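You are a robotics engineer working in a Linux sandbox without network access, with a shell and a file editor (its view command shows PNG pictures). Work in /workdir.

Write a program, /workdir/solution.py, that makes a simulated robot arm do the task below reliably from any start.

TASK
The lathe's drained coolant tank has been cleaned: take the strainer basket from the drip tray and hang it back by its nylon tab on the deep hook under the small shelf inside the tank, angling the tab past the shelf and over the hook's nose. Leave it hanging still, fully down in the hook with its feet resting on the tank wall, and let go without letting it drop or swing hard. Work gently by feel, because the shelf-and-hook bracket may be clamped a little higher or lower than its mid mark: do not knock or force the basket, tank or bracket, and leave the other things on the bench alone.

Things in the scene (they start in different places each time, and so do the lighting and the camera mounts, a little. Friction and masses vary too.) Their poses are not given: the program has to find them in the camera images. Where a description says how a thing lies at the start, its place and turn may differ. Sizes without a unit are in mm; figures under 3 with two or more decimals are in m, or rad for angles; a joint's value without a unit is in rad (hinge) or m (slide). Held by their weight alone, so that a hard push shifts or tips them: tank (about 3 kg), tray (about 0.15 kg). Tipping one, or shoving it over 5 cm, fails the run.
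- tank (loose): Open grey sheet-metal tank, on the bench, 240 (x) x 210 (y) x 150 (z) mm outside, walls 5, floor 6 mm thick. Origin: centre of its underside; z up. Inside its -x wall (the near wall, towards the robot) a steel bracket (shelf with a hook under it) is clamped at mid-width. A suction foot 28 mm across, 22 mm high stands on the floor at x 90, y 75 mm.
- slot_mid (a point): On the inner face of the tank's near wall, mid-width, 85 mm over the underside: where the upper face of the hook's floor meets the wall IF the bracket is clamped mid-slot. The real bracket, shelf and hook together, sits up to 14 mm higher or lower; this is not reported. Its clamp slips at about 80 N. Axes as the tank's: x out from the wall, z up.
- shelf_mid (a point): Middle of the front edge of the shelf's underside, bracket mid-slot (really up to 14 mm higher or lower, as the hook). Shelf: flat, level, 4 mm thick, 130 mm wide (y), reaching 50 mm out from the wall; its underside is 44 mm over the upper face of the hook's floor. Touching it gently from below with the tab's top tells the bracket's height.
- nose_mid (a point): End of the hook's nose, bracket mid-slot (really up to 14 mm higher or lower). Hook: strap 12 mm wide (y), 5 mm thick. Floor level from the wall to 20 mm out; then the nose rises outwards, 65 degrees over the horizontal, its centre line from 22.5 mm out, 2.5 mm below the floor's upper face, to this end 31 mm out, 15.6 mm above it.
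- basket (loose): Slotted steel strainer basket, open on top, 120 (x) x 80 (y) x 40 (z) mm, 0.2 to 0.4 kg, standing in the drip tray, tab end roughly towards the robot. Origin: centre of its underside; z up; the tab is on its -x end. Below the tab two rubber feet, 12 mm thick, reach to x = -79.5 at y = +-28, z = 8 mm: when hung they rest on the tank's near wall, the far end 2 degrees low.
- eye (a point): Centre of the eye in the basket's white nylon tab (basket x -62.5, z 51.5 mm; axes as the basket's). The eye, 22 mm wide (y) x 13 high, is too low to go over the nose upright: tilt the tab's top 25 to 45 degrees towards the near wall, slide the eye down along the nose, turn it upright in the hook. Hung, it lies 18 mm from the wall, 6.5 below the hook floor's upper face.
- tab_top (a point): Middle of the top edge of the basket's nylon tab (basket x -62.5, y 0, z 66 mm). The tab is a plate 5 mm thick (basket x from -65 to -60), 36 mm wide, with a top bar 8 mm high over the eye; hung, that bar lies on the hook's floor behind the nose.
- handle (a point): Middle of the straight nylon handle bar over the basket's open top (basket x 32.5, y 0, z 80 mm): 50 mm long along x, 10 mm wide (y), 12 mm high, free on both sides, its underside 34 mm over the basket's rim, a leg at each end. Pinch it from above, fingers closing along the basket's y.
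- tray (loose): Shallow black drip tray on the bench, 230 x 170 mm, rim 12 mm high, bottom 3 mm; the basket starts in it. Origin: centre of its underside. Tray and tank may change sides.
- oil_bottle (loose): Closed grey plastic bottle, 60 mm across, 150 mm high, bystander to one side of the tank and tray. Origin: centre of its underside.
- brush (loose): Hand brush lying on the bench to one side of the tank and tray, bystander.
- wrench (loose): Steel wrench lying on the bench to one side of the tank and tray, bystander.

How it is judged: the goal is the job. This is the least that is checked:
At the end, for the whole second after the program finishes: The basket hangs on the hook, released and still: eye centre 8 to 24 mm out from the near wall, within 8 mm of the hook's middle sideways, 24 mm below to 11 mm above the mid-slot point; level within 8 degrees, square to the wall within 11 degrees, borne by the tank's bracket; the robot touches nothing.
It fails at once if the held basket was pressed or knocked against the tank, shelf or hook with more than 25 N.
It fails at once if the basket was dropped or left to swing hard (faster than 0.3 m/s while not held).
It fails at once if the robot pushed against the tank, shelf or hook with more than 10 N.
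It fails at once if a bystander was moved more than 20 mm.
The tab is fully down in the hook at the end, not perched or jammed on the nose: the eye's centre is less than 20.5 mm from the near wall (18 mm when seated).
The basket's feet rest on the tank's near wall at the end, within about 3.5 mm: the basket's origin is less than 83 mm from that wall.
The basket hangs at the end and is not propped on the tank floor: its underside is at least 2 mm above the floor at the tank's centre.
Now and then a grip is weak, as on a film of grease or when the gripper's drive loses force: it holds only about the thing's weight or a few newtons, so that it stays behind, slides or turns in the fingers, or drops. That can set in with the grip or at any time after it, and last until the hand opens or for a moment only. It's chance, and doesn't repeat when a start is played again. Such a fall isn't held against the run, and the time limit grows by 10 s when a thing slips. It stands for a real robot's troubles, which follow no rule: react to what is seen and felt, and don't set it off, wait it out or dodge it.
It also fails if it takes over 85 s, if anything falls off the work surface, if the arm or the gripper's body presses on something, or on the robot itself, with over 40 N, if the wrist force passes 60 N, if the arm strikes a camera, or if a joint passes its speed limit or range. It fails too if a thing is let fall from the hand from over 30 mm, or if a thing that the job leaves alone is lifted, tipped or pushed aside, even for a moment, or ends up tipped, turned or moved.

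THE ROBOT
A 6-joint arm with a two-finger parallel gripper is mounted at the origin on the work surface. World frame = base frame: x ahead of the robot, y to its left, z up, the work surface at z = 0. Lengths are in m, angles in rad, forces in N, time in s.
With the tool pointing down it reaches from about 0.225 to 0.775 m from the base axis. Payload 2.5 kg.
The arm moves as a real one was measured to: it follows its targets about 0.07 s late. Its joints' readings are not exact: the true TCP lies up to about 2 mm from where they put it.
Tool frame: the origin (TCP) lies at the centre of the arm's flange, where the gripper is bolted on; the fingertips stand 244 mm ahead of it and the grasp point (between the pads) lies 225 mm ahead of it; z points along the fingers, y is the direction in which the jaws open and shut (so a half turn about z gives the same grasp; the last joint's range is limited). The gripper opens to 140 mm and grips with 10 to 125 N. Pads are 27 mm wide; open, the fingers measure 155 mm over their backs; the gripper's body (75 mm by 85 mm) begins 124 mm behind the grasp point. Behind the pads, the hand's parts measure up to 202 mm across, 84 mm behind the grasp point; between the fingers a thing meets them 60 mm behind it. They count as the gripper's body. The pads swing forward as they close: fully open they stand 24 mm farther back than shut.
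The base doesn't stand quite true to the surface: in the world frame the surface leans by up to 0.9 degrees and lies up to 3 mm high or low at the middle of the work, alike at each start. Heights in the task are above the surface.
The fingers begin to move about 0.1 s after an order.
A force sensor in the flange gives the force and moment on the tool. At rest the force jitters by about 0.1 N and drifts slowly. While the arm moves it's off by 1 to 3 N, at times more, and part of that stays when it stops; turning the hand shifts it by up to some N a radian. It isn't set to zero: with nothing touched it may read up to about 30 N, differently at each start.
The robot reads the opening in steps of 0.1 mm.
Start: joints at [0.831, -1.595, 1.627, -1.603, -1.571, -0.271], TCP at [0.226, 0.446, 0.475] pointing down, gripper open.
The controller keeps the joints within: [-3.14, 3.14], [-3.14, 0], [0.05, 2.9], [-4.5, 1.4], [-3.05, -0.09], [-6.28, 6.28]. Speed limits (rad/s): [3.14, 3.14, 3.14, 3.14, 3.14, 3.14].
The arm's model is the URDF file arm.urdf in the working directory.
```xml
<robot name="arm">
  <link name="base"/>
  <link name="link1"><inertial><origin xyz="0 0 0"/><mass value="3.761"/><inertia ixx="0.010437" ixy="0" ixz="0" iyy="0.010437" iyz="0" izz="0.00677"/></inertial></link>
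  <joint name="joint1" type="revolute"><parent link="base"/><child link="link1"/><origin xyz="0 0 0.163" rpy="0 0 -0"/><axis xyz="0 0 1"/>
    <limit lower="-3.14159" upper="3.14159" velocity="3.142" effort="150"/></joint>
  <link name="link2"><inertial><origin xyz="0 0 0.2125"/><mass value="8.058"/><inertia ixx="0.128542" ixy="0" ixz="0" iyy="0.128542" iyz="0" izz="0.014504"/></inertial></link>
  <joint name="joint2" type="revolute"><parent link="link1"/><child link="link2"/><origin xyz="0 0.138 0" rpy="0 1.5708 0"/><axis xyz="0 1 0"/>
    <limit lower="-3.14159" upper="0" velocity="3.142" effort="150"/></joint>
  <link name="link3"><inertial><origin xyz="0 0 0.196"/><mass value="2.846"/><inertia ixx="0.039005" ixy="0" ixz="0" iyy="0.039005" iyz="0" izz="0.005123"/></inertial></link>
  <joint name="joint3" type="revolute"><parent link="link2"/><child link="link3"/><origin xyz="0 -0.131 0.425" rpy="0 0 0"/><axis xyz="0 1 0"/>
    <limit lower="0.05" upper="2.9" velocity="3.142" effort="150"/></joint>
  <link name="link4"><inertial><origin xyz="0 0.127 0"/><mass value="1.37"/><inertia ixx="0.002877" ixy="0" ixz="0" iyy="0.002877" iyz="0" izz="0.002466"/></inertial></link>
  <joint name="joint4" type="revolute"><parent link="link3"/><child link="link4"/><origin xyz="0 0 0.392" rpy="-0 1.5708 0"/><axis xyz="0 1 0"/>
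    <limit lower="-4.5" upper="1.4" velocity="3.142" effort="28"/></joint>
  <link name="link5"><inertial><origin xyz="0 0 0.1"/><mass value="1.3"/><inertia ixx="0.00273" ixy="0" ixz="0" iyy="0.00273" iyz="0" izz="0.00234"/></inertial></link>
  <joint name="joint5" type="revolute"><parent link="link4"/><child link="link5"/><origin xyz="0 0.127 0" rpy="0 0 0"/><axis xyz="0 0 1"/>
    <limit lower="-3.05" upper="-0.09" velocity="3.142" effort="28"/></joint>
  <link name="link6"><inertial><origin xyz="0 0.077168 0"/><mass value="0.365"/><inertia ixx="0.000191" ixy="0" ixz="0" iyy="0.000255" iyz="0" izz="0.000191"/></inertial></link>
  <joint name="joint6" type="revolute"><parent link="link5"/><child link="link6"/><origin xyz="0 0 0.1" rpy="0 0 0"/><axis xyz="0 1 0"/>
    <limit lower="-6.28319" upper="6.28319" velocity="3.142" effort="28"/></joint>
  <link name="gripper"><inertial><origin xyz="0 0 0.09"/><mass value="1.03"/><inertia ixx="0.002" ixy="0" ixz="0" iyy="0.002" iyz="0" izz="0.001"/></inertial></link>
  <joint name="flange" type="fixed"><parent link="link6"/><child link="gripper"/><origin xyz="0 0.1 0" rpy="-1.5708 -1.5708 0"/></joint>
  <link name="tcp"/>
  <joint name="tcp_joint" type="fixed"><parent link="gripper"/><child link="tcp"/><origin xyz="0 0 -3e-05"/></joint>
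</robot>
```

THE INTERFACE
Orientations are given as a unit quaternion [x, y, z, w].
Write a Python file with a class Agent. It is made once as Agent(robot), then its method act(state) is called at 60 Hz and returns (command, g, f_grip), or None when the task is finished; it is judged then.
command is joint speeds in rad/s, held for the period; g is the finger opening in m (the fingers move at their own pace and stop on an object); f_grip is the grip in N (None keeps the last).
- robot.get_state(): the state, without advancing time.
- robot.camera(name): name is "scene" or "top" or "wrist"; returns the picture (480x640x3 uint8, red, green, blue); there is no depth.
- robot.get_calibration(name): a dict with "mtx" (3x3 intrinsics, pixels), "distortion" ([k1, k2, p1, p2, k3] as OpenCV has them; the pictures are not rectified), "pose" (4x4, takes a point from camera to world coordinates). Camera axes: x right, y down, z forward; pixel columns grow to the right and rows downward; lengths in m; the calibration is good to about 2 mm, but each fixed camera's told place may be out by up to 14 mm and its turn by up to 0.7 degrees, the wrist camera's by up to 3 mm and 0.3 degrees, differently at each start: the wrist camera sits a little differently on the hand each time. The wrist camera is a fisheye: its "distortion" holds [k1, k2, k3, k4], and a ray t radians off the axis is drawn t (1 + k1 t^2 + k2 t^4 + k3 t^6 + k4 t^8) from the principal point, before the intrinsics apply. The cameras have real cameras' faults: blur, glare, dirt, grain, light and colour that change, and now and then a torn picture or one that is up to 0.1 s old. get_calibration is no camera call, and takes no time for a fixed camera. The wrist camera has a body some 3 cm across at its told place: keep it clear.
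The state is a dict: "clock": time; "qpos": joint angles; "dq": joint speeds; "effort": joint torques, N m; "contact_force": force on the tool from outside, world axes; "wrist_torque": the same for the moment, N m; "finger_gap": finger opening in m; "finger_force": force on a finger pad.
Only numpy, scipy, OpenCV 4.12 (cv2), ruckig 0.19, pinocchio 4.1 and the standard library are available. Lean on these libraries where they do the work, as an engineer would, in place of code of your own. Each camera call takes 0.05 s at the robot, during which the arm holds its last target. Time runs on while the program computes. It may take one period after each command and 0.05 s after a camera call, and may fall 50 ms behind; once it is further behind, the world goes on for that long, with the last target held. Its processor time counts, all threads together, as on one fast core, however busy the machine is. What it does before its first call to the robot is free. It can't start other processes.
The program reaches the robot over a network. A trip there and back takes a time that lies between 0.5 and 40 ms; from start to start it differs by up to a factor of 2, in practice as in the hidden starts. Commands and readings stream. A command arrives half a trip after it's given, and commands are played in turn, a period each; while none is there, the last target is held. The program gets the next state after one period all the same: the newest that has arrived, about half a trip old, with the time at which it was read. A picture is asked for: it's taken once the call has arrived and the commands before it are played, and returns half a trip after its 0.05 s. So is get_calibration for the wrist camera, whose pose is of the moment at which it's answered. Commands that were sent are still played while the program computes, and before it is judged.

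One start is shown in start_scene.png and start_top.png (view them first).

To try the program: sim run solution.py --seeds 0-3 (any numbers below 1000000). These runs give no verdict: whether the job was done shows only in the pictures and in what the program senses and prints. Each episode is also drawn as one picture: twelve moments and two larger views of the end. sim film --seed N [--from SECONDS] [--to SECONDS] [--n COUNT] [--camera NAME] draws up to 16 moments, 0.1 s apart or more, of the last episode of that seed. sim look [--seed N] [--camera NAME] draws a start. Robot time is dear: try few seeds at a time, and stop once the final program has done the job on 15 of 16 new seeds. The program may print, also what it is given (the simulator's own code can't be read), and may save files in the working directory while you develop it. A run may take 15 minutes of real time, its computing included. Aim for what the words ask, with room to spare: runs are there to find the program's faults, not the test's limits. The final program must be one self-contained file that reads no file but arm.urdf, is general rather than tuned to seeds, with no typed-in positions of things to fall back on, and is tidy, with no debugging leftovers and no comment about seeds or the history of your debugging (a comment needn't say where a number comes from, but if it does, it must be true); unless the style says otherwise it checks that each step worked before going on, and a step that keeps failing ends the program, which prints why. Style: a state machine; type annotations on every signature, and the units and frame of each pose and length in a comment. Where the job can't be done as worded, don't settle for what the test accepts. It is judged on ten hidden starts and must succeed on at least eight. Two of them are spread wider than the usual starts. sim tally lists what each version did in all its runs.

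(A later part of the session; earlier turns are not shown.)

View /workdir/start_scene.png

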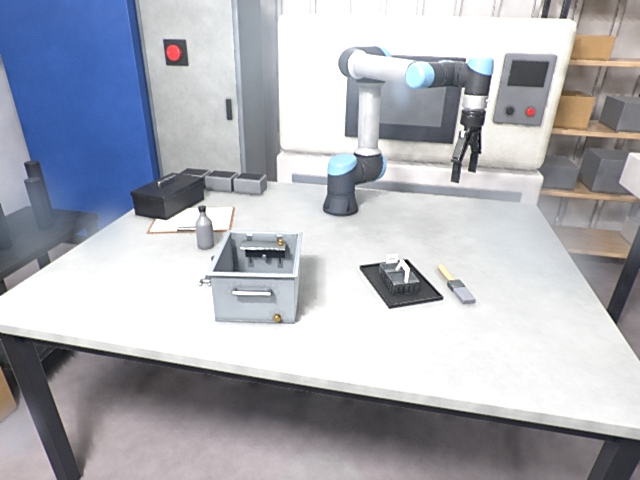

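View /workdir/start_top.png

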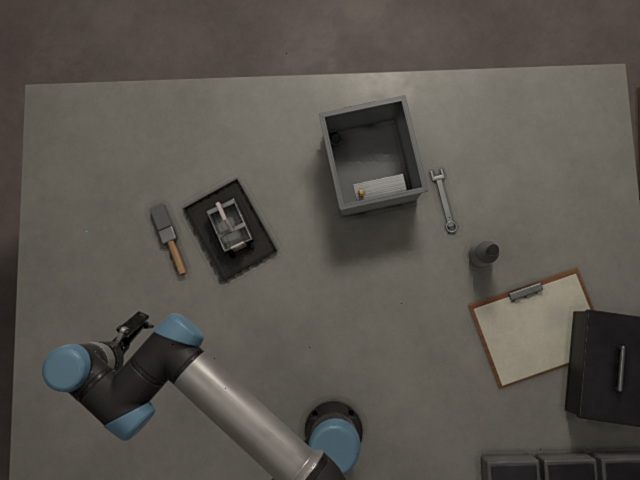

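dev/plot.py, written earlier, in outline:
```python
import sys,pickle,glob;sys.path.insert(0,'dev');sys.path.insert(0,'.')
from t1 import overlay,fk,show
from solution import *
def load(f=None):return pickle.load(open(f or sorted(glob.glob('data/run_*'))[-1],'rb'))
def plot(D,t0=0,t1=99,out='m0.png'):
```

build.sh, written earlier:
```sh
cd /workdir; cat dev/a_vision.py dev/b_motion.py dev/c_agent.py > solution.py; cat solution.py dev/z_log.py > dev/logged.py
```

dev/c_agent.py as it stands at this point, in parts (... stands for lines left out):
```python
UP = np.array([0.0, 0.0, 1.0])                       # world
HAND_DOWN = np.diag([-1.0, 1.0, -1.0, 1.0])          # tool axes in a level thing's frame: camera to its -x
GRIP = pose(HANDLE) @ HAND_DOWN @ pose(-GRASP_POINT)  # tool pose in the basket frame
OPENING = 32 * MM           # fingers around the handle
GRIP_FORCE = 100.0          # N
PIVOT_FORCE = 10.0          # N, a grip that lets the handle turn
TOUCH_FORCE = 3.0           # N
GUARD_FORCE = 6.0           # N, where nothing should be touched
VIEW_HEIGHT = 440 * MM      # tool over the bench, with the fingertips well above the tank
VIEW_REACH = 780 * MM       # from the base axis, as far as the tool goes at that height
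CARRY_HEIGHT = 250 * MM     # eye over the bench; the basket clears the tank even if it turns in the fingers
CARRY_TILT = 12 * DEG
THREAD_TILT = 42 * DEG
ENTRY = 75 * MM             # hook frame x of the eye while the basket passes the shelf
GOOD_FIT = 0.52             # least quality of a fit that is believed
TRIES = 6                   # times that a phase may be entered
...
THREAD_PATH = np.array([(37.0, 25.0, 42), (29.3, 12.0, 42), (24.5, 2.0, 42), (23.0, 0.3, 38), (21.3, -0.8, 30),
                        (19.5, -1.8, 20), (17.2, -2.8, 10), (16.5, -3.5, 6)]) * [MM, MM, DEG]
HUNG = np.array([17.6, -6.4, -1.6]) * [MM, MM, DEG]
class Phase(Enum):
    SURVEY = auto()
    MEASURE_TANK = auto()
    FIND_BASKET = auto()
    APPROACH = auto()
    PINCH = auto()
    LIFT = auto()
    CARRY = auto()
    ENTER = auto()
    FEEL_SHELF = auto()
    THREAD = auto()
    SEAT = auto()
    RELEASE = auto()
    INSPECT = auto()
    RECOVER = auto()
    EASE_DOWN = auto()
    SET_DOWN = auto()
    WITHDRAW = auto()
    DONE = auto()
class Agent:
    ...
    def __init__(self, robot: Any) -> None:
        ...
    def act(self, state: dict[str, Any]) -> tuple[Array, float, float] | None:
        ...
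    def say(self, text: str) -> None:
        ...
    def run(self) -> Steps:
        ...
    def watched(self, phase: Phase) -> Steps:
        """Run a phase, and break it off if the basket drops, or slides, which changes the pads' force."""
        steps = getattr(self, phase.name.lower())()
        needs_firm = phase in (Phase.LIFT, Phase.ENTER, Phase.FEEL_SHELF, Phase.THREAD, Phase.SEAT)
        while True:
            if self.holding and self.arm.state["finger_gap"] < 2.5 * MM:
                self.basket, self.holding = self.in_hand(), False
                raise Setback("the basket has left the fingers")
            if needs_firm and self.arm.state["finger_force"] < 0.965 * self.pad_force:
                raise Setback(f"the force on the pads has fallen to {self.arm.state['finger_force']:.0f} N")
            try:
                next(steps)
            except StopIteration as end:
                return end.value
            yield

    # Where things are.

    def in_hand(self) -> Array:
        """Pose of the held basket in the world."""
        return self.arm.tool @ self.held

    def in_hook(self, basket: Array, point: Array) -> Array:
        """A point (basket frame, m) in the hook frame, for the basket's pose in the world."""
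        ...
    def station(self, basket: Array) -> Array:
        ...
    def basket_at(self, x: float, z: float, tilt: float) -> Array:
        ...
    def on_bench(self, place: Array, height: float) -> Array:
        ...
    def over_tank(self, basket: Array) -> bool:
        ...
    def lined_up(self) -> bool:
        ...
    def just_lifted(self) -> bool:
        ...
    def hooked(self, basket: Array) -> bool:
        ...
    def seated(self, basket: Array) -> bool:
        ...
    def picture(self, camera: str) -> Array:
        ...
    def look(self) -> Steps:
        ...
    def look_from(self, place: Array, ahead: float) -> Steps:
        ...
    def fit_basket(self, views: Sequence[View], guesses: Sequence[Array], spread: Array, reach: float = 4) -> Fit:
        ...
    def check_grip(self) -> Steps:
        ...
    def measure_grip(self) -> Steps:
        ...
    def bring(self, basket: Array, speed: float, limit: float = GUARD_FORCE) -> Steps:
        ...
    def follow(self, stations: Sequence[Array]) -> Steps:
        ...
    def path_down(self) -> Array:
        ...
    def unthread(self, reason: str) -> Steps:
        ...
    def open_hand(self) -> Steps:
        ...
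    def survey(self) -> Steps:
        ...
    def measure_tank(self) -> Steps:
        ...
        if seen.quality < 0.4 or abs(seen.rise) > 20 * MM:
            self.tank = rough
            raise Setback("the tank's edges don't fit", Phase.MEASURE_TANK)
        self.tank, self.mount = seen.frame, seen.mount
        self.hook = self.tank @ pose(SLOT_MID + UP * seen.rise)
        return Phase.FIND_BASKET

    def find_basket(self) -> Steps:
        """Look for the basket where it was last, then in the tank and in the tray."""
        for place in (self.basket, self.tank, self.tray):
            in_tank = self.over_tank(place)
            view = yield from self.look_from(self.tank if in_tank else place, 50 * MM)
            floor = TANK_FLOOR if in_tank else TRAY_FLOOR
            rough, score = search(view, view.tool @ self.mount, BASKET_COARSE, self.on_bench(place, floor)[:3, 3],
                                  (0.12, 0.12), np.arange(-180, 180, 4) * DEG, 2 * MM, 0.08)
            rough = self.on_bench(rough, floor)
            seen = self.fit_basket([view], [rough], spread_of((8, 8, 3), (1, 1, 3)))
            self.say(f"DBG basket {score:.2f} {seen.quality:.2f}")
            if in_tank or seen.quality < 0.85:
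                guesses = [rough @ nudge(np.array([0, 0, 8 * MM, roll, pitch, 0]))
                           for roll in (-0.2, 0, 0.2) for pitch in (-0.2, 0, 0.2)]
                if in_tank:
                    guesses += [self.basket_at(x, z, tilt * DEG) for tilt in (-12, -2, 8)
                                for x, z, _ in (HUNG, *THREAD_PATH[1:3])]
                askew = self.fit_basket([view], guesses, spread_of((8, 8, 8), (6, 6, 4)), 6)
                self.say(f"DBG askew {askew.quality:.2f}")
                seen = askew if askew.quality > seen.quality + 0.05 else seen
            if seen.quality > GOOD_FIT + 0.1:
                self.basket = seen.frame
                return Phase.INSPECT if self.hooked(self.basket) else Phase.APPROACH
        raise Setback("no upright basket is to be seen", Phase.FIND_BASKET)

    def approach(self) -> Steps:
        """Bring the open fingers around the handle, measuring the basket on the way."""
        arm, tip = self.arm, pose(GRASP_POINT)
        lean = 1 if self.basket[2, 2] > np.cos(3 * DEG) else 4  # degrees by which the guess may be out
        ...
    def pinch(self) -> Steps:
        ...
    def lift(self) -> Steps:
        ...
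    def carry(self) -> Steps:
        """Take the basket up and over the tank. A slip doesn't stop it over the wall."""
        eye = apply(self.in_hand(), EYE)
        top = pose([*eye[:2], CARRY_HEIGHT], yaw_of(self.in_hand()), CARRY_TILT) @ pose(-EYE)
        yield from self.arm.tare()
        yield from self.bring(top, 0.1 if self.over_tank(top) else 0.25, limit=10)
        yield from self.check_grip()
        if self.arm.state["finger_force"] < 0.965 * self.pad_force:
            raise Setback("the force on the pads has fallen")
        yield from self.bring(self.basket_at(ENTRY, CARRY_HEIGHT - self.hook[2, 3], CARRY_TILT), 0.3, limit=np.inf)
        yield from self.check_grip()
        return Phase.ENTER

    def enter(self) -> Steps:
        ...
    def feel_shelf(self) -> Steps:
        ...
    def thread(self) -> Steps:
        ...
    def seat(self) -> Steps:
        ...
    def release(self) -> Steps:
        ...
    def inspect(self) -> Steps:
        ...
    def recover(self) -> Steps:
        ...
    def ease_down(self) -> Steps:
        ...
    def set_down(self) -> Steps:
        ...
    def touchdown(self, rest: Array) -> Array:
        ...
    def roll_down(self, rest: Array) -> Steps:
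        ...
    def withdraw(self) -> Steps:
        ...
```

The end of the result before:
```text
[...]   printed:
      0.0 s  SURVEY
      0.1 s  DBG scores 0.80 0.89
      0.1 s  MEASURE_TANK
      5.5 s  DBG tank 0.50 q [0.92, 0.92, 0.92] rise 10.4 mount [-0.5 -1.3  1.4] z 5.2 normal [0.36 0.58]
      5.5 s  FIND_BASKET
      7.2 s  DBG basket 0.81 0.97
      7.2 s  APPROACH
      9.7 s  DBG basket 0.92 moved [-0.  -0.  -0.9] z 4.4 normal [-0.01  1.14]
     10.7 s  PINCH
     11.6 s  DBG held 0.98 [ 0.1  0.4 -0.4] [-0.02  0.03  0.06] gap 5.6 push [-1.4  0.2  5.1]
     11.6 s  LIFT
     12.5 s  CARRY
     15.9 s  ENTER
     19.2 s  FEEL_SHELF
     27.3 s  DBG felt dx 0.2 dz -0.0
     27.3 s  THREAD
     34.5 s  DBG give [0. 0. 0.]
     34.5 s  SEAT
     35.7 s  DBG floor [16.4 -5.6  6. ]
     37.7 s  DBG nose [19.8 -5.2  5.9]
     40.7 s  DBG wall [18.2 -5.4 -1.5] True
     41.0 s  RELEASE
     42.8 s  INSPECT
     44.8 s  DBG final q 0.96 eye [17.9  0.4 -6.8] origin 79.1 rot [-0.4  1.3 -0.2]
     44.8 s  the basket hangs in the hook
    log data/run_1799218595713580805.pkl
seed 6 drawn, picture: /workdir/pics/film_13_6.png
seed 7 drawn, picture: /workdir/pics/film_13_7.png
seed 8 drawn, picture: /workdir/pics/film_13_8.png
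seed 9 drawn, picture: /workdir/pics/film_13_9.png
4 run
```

```bash
cd /workdir; cat > dev/z_fault.py <<'E'

_Logged=Agent
class Agent(_Logged):
    _t0=None;_over=False
    def say(s,t):
        if t==FAULT[0] and s._t0 is None:s._t0=s.arm.state['clock']+FAULT[1]
        super().say(t)
    def act(s,st):
        r=super().act(st)
        if r is None or s._t0 is None or s._over or st['clock']<s._t0:return r
        if st['clock']>s._t0+FAULT[3] or r[1]>.0105:s._over=True;return r
        return r[0],max(r[1],FAULT[2]*1e-3),r[2]
E
cat > dev/fault.sh <<'E'
cd /workdir; (cat dev/logged.py; echo "FAULT=$2"; cat dev/z_fault.py) > dev/f_$1.py; echo "=== $2"; sim run dev/f_$1.py --seeds $1 | grep -v "DBG grip" | awk -v p="$3" 'NR<3{print;next} $0~p{f=1} f'
E
sh dev/fault.sh 10 "('THREAD',3.6,9.9,99)" THREAD; sh dev/fault.sh 11 "('FEEL_SHELF',1.0,14,0.5)" FEEL;  sh dev/fault.sh 12 "('CARRY',2.0,9.9,99)" CARRY
```

```text
=== ('THREAD',3.6,9.9,99)
seed 10: ran (41.86 s, 0.42 s of it while the program computed)
  peaks (forces smoothed over 0.04 s; joint_speed as a share of its limit): {'wrist_N': 6.16, 'joint_speed': 0.76}
     27.6 s  THREAD
     31.4 s  the force on the pads has fallen to 76 N
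     31.4 s  RECOVER
     31.7 s  DBG measured grip: tilt -1.3 handle [-0.3 -0.1 -1.4] q 0.91 station [26.5  9.6 40.7] F 1.7
     31.7 s  EASE_DOWN
     36.2 s  DBG give [ 0.1 -0.   0.4]
     36.5 s  DBG measured grip: tilt -1.8 handle [-0.1 -0.1 -3.5] q 0.85 station [16.8 -7.3 -2.1] F 2.0
     36.5 s  RELEASE
     38.3 s  INSPECT
     40.4 s  DBG final q 0.98 eye [17.9 -1.2 -7.5] origin 79.8 rot [-0.6  0.7 -0.1]
     40.4 s  the basket hangs in the hook
    log data/run_1799218667277973842.pkl
seed 10 drawn, picture: /workdir/pics/film_14_10.png
1 run
=== ('FEEL_SHELF',1.0,14,0.5)
seed 11: ran (68.18 s, 0.99 s of it while the program computed)
  peaks (forces smoothed over 0.04 s; joint_speed as a share of its limit): {'wrist_N': 6.61, 'joint_speed': 0.76}
     19.0 s  FEEL_SHELF
     20.2 s  the force on the pads has fallen to 76 N
     20.2 s  RECOVER
     20.5 s  DBG measured grip: tilt -19.7 handle [ 0.   0.1 -2.6] q 0.30 station [25.9 45.5 22.3] F 0.0
     20.5 s  SET_DOWN
     20.8 s  the basket has left the fingers
     20.8 s  WITHDRAW
     21.6 s  FIND_BASKET
     22.7 s  DBG basket 0.77 0.99
     22.7 s  DBG askew 0.99
     22.7 s  APPROACH
     25.9 s  DBG basket 0.90 moved [-0.1 -0.3  0.1] z 5.2 normal [0.15 0.76]
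     26.9 s  PINCH
     27.8 s  DBG held 0.92 [-0.3 -0.3 -0.6] [-0.01  0.02  0.01] gap 5.7 push [-0.4 -0.   3.5]
     27.8 s  LIFT
     28.7 s  ENTER
     29.7 s  the force on the pads has fallen to 94 N
     29.7 s  RECOVER
     29.9 s  the basket has left the fingers
     29.9 s  WITHDRAW
     30.9 s  FIND_BASKET
     31.9 s  DBG basket 0.72 0.93
     31.9 s  DBG askew 0.92
     31.9 s  APPROACH
     35.2 s  DBG basket 0.88 moved [-0.  -0.7  0.1] z 4.5 normal [0.36 0.82]
     36.2 s  PINCH
     37.1 s  DBG held 0.96 [-0.2 -0.3 -0.3] [ 0.06 -0.03 -0.01] gap 5.8 push [-0.8 -0.3  3.3]
     37.1 s  LIFT
     38.0 s  ENTER
     40.2 s  FEEL_SHELF
     48.6 s  DBG felt dx 1.0 dz 2.3
     48.6 s  THREAD
     55.8 s  DBG give [0. 0. 0.]
     55.8 s  SEAT
     57.4 s  DBG floor [16.3 -7.   6. ]
     59.3 s  DBG nose [19.4 -6.6  5.9]
     62.4 s  DBG wall [17.7 -6.7 -2.2] True
     62.8 s  RELEASE
     64.6 s  INSPECT
     66.7 s  DBG final q 0.90 eye [18.4 -0.5 -7.1] origin 79.7 rot [-0.   1.4 -0.1]
     66.7 s  the basket hangs in the hook
    log data/run_1799218712516106208.pkl
seed 11 drawn, picture: /workdir/pics/film_15_11.png
1 run
=== ('CARRY',2.0,9.9,99)
seed 12: ran (44.98 s, 2.98 s of it while the program computed)
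  peaks (forces smoothed over 0.04 s; joint_speed as a share of its limit): {'wrist_N': 5.74, 'joint_speed': 0.76}
     12.1 s  CARRY
     15.5 s  the basket has moved in the fingers
     15.5 s  RECOVER
     15.6 s  DBG measured grip: tilt 2.2 handle [-0.   0.3 -2.2] q 0.26 station [ 77.6 167.5  14.1] F 0.0
     15.6 s  SET_DOWN
     18.4 s  DBG measured grip: tilt -25.5 handle [0.1 0.  0.3] q 0.09 station [ 63.4  46.4 -13.6] F 0.0
     22.1 s  APPROACH
     23.4 s  DBG basket 0.10 moved [0.7 2.8 0.2] z 11.0 normal [0.53 0.47]
     23.4 s  the basket isn't where it seemed to be
     23.4 s  WITHDRAW
     24.7 s  FIND_BASKET
     25.4 s  DBG basket 0.23 0.00
     25.4 s  DBG askew 0.20
     25.9 s  DBG basket 0.24 0.18
     25.9 s  DBG askew 0.45
     27.7 s  DBG basket 0.28 0.00
     27.7 s  DBG askew 0.40
     27.7 s  no upright basket is to be seen
     27.7 s  FIND_BASKET
     29.3 s  DBG basket 0.23 0.00
     29.3 s  DBG askew 0.23
     29.9 s  DBG basket 0.24 0.00
     29.9 s  DBG askew 0.40
     31.7 s  DBG basket 0.28 0.00
     31.7 s  DBG askew 0.07
     31.7 s  no upright basket is to be seen
     31.7 s  FIND_BASKET
     33.3 s  DBG basket 0.24 0.00
     33.3 s  DBG askew 0.26
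     33.8 s  DBG basket 0.24 0.17
     33.8 s  DBG askew 0.46
     35.6 s  DBG basket 0.28 0.00
     35.6 s  DBG askew 0.06
     35.6 s  no upright basket is to be seen
     35.6 s  FIND_BASKET
     37.2 s  DBG basket 0.23 0.00
     37.2 s  DBG askew 0.11
     37.8 s  DBG basket 0.24 0.23
     37.8 s  DBG askew 0.46
     39.5 s  DBG basket 0.28 0.00
     39.5 s  DBG askew 0.37
     39.5 s  no upright basket is to be seen
     39.5 s  FIND_BASKET
     41.1 s  DBG basket 0.23 0.00
     41.1 s  DBG askew 0.11
     41.7 s  DBG basket 0.24 0.19
     41.7 s  DBG askew 0.40
     43.4 s  DBG basket 0.28 0.00
     43.4 s  DBG askew 0.08
     43.4 s  no upright basket is to be seen
     43.4 s  giving up in FIND_BASKET: tried 6 times; last trouble: no upright basket is to be seen
    log data/run_1799218791284656358.pkl
seed 12 drawn, picture: /workdir/pics/film_16_12.png
1 run
```

View /workdir/pics/film_16_12.png

```bash
cd /workdir; sim film --seed 12 --from 13.9 --to 15.4 --n 16 --camera wrist; python - <<'E'
import sys;sys.path.insert(0,'dev')
from plot import *
D=load('data/run_1799218712516106208.pkl')
print([(round(l[0]['clock'],2),round(l[0]['finger_gap']*1e3,1),round(l[0]['finger_force'],1)) for l in D['L'] if 29.4<l[0]['clock']<30.1])
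E
```

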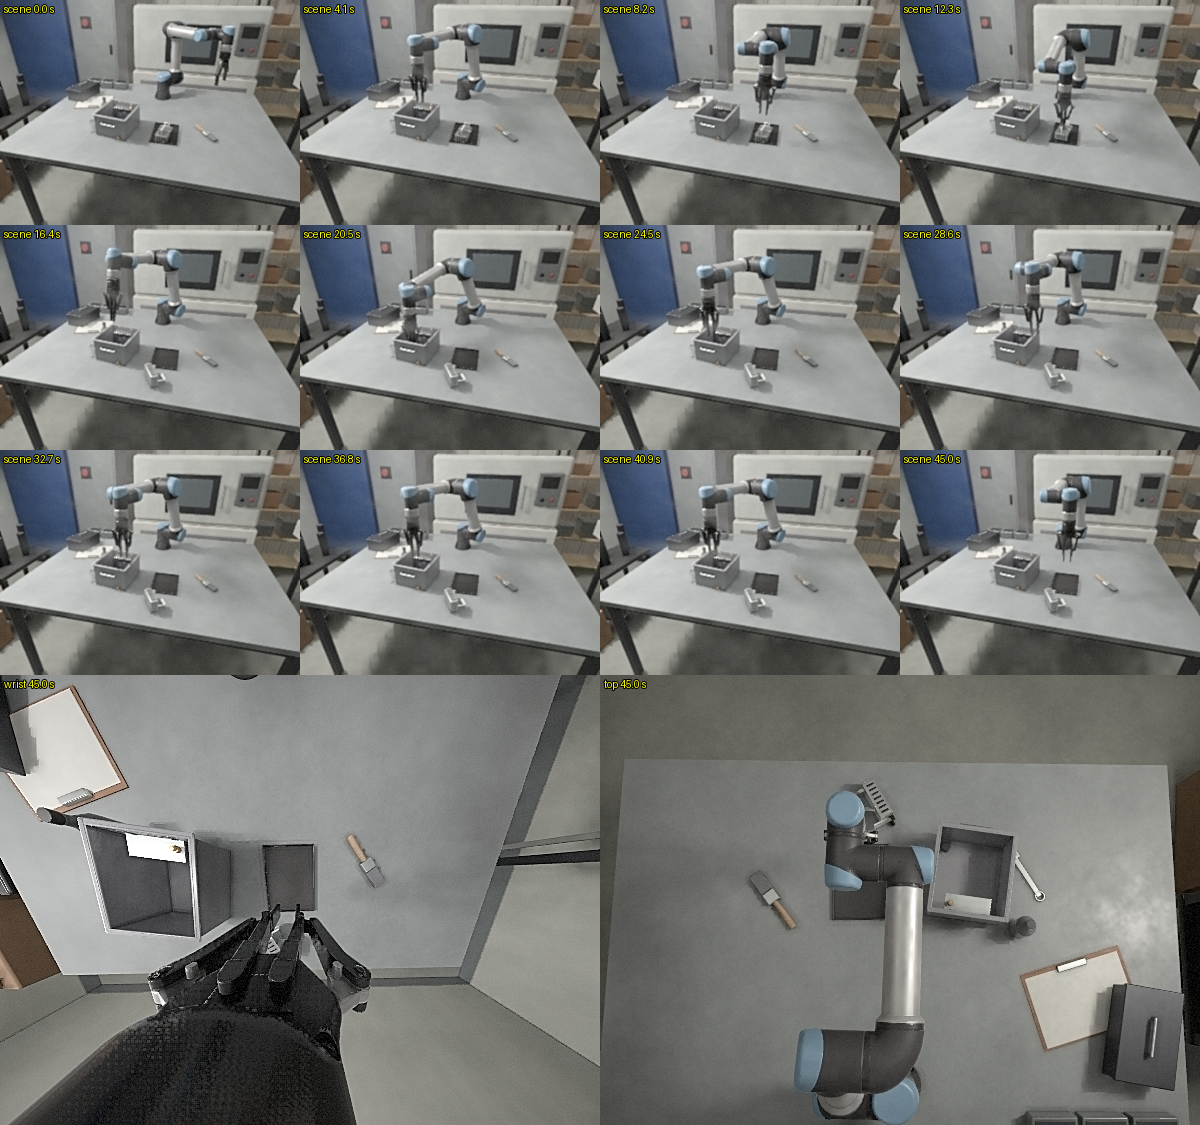

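```text
picture: /workdir/pics/part_0_12.png
[(29.42, 5.6, 97.7), (29.43, 5.6, 97.7), (29.45, 5.6, 97.7), (29.47, 5.6, 97.7), (29.48, 5.6, 97.7), (29.5, 5.6, 97.7), (29.52, 5.6, 97.7), (29.53, 5.6, 97.7), (29.55, 5.6, 97.7), (29.57, 5.6, 97.7), (29.58, 5.6, 97.7), (29.6, 5.6, 97.7), (29.62, 5.6, 97.7), (29.63, 5.6, 97.7), (29.65, 5.6, 97.7), (29.67, 5.6, 97.7), (29.68, 5.6, 97.7), (29.7, 5.6, 97.7), (29.72, 5.6, 96.9), (29.73, 5.6, 94.4), (29.75, 5.6, 90.7), (29.77, 5.6, 86.1), (29.78, 7.2, 54.5), (29.8, 7.9, 36.3), (29.82, 8.3, 26.7), (29.83, 8.3, 24.5), (29.85, 8.3, 21.6), (29.87, 7.7, 0.0), (29.88, 2.5, 0.0), (29.9, 0.7, 0.0), (29.92, 0.2, 0.0), (29.93, 0.1, 0.0), (29.95, 0.0, 0.0), (29.97, 0.0, 0.0), (29.98, 0.0, 0.0), (30.0, 0.0, 0.0), (30.02, 0.9, 0.0), (30.03, 4.1, 0.0), (30.05, 7.9, 0.0), (30.07, 12.0, 0.0), (30.08, 16.1, 0.0)]
```

View /workdir/pics/part_0_12.png

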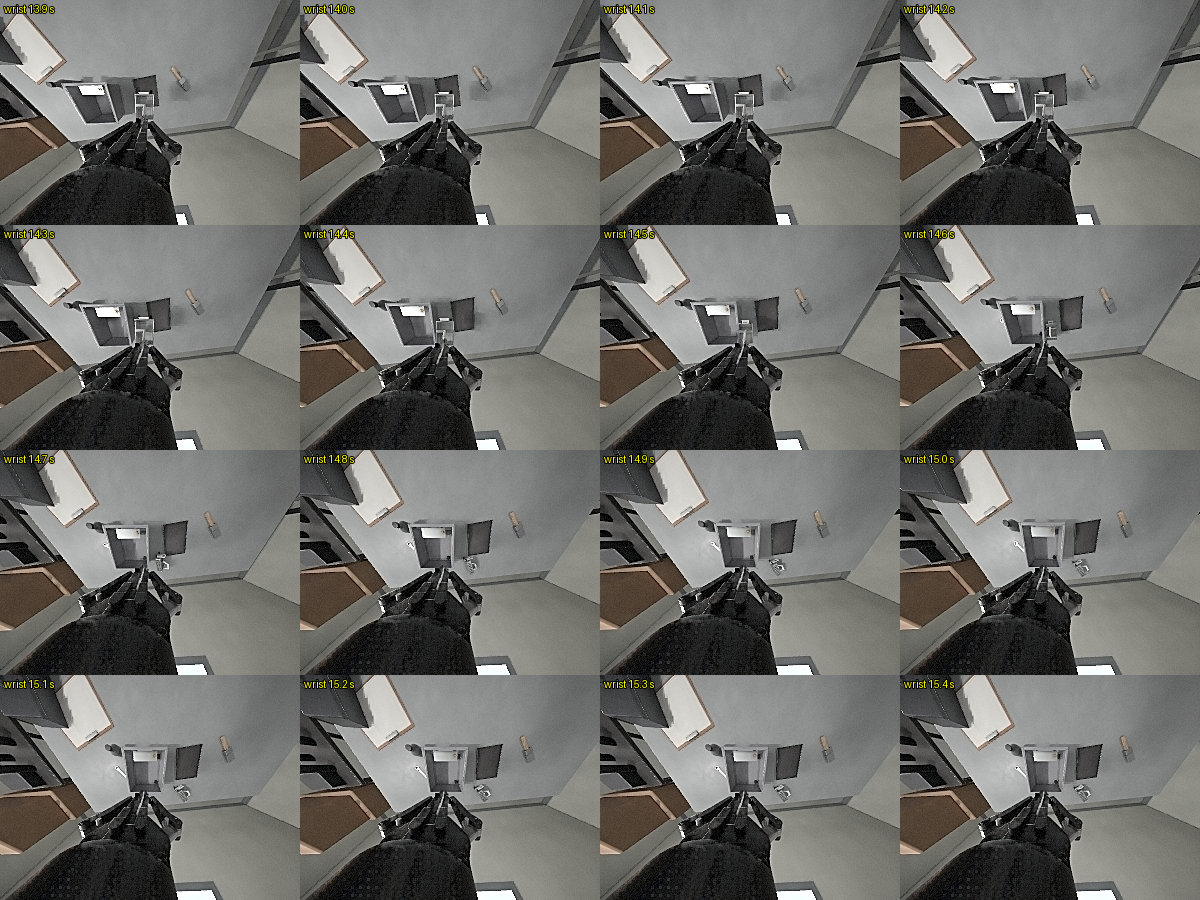

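```bash
cd /workdir; cat > dev/ed.py <<'E'
import re
class F:
    def __init__(s,p):s.p='/workdir/dev/'+p;s.s=open(s.p).read()
    def rep(s,a,b):
        assert s.s.count(a)==1,(a,s.s.count(a));s.s=s.s.replace(a,b);s.save()
    def fn(s,name,new):
        t=s.s;a=t.index(f'    def {name}(');m=re.search(r'\n    (def |# )',t[a+5:]);b=a+5+m.start()+1 if m else len(t)
        s.s=t[:a]+new.lstrip('\n')+('\n' if m and new else '')+t[b:];s.save()
    def save(s):open(s.p,'w').write(s.s)
E
python - <<'E'
import sys;sys.path.insert(0,'dev')
from ed import F
c=F('c_agent.py')
c.rep('''            if self.holding and self.arm.state["finger_gap"] < 2.5 * MM:''','''            gap, force = self.arm.state["finger_gap"], self.arm.state["finger_force"]
            if self.holding and (gap < 2.5 * MM or force < 0.3):''')
c.rep('''            if needs_firm and self.arm.state["finger_force"] < 0.965 * self.pad_force:
                raise Setback(f"the force on the pads has fallen to {self.arm.state['finger_force']:.0f} N")''','''            if needs_firm:
                self.check_pads()''')
c.rep('''        if self.arm.state["finger_force"] < 0.965 * self.pad_force:
            raise Setback("the force on the pads has fallen")
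''','''        self.check_pads()
''')
c.rep('''    # Where things are.
''','''    def check_pads(self) -> None:
        """Raise a Setback if the pads' force has fallen, as it does when the handle slides or the drive fades."""
        force = self.arm.state["finger_force"]
        if force < 0.965 * self.pad_force:
            raise Setback(f"the force on the pads has fallen to {force:.0f} N")

    # Where things are.
''')
c.rep('if the basket drops, or slides, which changes the pads\' force."""','if the basket drops or the grip gives way."""')
c.fn('find_basket','''
    def find_basket(self) -> Steps:
        """Look for the basket where it was last, then in the tank, farther out, and in the tray."""
        for place in (self.basket, self.tank, pose([120 * MM, 0, 0]) @ self.basket, self.tray):
            view = yield from self.look_from(self.tank if self.over_tank(place) else place, 50 * MM)
            rough, score = search(view, view.tool @ self.mount, BASKET_COARSE, self.on_bench(place, TRAY_FLOOR)[:3, 3],
                              (0.15, 0.15), np.arange(-180, 180, 4) * DEG, 2 * MM, 0.08)
            rough = self.on_bench(rough, TANK_FLOOR if self.over_tank(rough) else TRAY_FLOOR)
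            seen = self.fit_basket([view], [rough], spread_of((8, 8, 3), (1, 1, 3)))
            self.say(f"DBG basket {score:.2f} {seen.quality:.2f}")
            if self.over_tank(place) or seen.quality < 0.85:  # it may lean on something, or hang on the hook
                guesses = [rough @ nudge(np.array([0, 0, 8 * MM, roll, pitch, 0]))
                           for roll in (-0.2, 0, 0.2) for pitch in (-0.2, 0, 0.2)]
                if self.over_tank(place):
                    guesses += [self.basket_at(x, z, tilt * DEG) for tilt in (-12, -2, 8)
                                for x, z, _ in (HUNG, *THREAD_PATH[1:3])]
                askew = self.fit_basket([view], guesses, spread_of((8, 8, 8), (6, 6, 4)), 6)
                self.say(f"DBG askew {askew.quality:.2f} {np.round(self.station(askew.frame)/[MM,MM,DEG],1)} {np.round(self.station(seen.frame)/[MM,MM,DEG],1)}")
                seen = askew if askew.quality > seen.quality + 0.05 else seen
            if seen.quality > GOOD_FIT + 0.1:
                self.basket = seen.frame
                return Phase.INSPECT if self.hooked(self.basket) else Phase.APPROACH
        raise Setback("no upright basket is to be seen", Phase.FIND_BASKET)
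''')
E
sh dev/build.sh
sh dev/fault.sh 13 "('FEEL_SHELF',1.5,9.8,99)" FEEL > o1 & sh dev/fault.sh 14 "('THREAD',4.2,14,0.15)" THREAD > o2 &  sh dev/fault.sh 15 "('CARRY',1.0,14,0.15)" CARRY > o3 & wait; cat o1 o2 o3
```

```text
=== ('FEEL_SHELF',1.5,9.8,99)
seed 13: ran (60.88 s, 0.57 s of it while the program computed)
  peaks (forces smoothed over 0.04 s; joint_speed as a share of its limit): {'wrist_N': 7.05, 'joint_speed': 0.76}
     19.1 s  FEEL_SHELF
     20.7 s  the force on the pads has fallen to 46 N
     20.7 s  RECOVER
     21.0 s  DBG measured grip: tilt -7.1 handle [-1.3  0.2 -1.5] q 0.79 station [39.7 31.1 35. ] F 3.4
     21.0 s  SET_DOWN
     23.4 s  DBG measured grip: tilt -7.5 handle [-1.1  0.3 -1.5] q 0.80 station [ 74.6 -17.6  34.5] F 3.4
     27.4 s  APPROACH
     28.6 s  DBG basket 0.89 moved [-0.9 -0.9 -0.1] z 11.2 normal [0.67 0.94]
     29.5 s  PINCH
     30.4 s  DBG held 0.98 [ 0.1  0.1 -0.3] [-0.08  0.01  0.02] gap 5.6 push [0.  0.7 3.7]
     30.4 s  LIFT
     31.4 s  ENTER
     33.5 s  FEEL_SHELF
     41.6 s  DBG felt dx -0.2 dz -0.1
     41.6 s  THREAD
     48.8 s  DBG give [0. 0. 0.]
     48.8 s  SEAT
     50.0 s  DBG floor [16.3 -5.8  6. ]
     52.1 s  DBG nose [20.2 -5.4  5.9]
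     55.3 s  DBG wall [18.7 -5.6 -2.1] True
     55.6 s  RELEASE
     57.4 s  INSPECT
     59.4 s  DBG final q 0.95 eye [17.7  0.3 -7.3] origin 79.0 rot [-0.2  1.2  0. ]
     59.4 s  the basket hangs in the hook
    log data/run_1799218908767569578.pkl
seed 13 drawn, picture: /workdir/pics/film_19_13.png
1 run
=== ('THREAD',4.2,14,0.15)
seed 14: ran (37.79 s, 0.65 s of it while the program computed)
  peaks (forces smoothed over 0.04 s; joint_speed as a share of its limit): {'wrist_N': 5.81, 'joint_speed': 0.76}
     28.0 s  THREAD
     32.3 s  the force on the pads has fallen to 76 N
     32.3 s  RECOVER
     32.3 s  the basket has left the fingers
     32.3 s  WITHDRAW
     33.1 s  FIND_BASKET
     34.2 s  DBG basket 0.32 0.59
     34.2 s  DBG askew 0.94 [18.7 -7.8 -0.9] [ 21.6 -31.   -0. ]
     34.2 s  INSPECT
     36.4 s  DBG final q 0.94 eye [18.7 -1.6 -7.4] origin 80.4 rot [ 1.2  0.8 -0.1]
     36.4 s  the basket hangs in the hook
    log data/run_1799218908631779711.pkl
seed 14 drawn, picture: /workdir/pics/film_17_14.png
1 run
=== ('CARRY',1.0,14,0.15)
seed 15: ran (56.23 s, 0.62 s of it while the program computed)
  peaks (forces smoothed over 0.04 s; joint_speed as a share of its limit): {'wrist_N': 6.75, 'joint_speed': 0.76}
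     13.4 s  CARRY
     14.5 s  the basket has left the fingers
     14.5 s  WITHDRAW
     15.0 s  FIND_BASKET
     15.9 s  DBG basket 0.33 0.79
     15.9 s  DBG askew 0.96 [200.7 -31.1   3. ] [201.2 -33.2   0.5]
     15.9 s  APPROACH
     18.7 s  DBG basket 0.88 moved [-0.4 -0.6 -0.9] z 17.9 normal [-2.47  2.8 ]
     19.7 s  PINCH
     20.6 s  DBG held 0.71 [-0.8  0.  -0.4] [ 0.02 -0.    0.22] gap 5.5 push [-0.   0.7  3.3]
     20.6 s  LIFT
     21.6 s  CARRY
     25.3 s  ENTER
     28.6 s  FEEL_SHELF
     37.1 s  DBG felt dx -1.0 dz 0.4
     37.1 s  THREAD
     44.4 s  DBG give [0. 0. 0.]
     44.4 s  SEAT
     45.7 s  DBG floor [16.3 -6.2  6. ]
     47.7 s  DBG nose [19.9 -5.7  5.9]
     50.6 s  DBG wall [18.5 -5.9 -1.1] True
     51.0 s  RELEASE
     52.8 s  INSPECT
     54.8 s  DBG final q 0.90 eye [18.7 -0.8 -7. ] origin 80.1 rot [ 0.3  1.1 -0. ]
     54.8 s  the basket hangs in the hook
    log data/run_1799218908700320560.pkl
seed 15 drawn, picture: /workdir/pics/film_18_15.png
1 run
```

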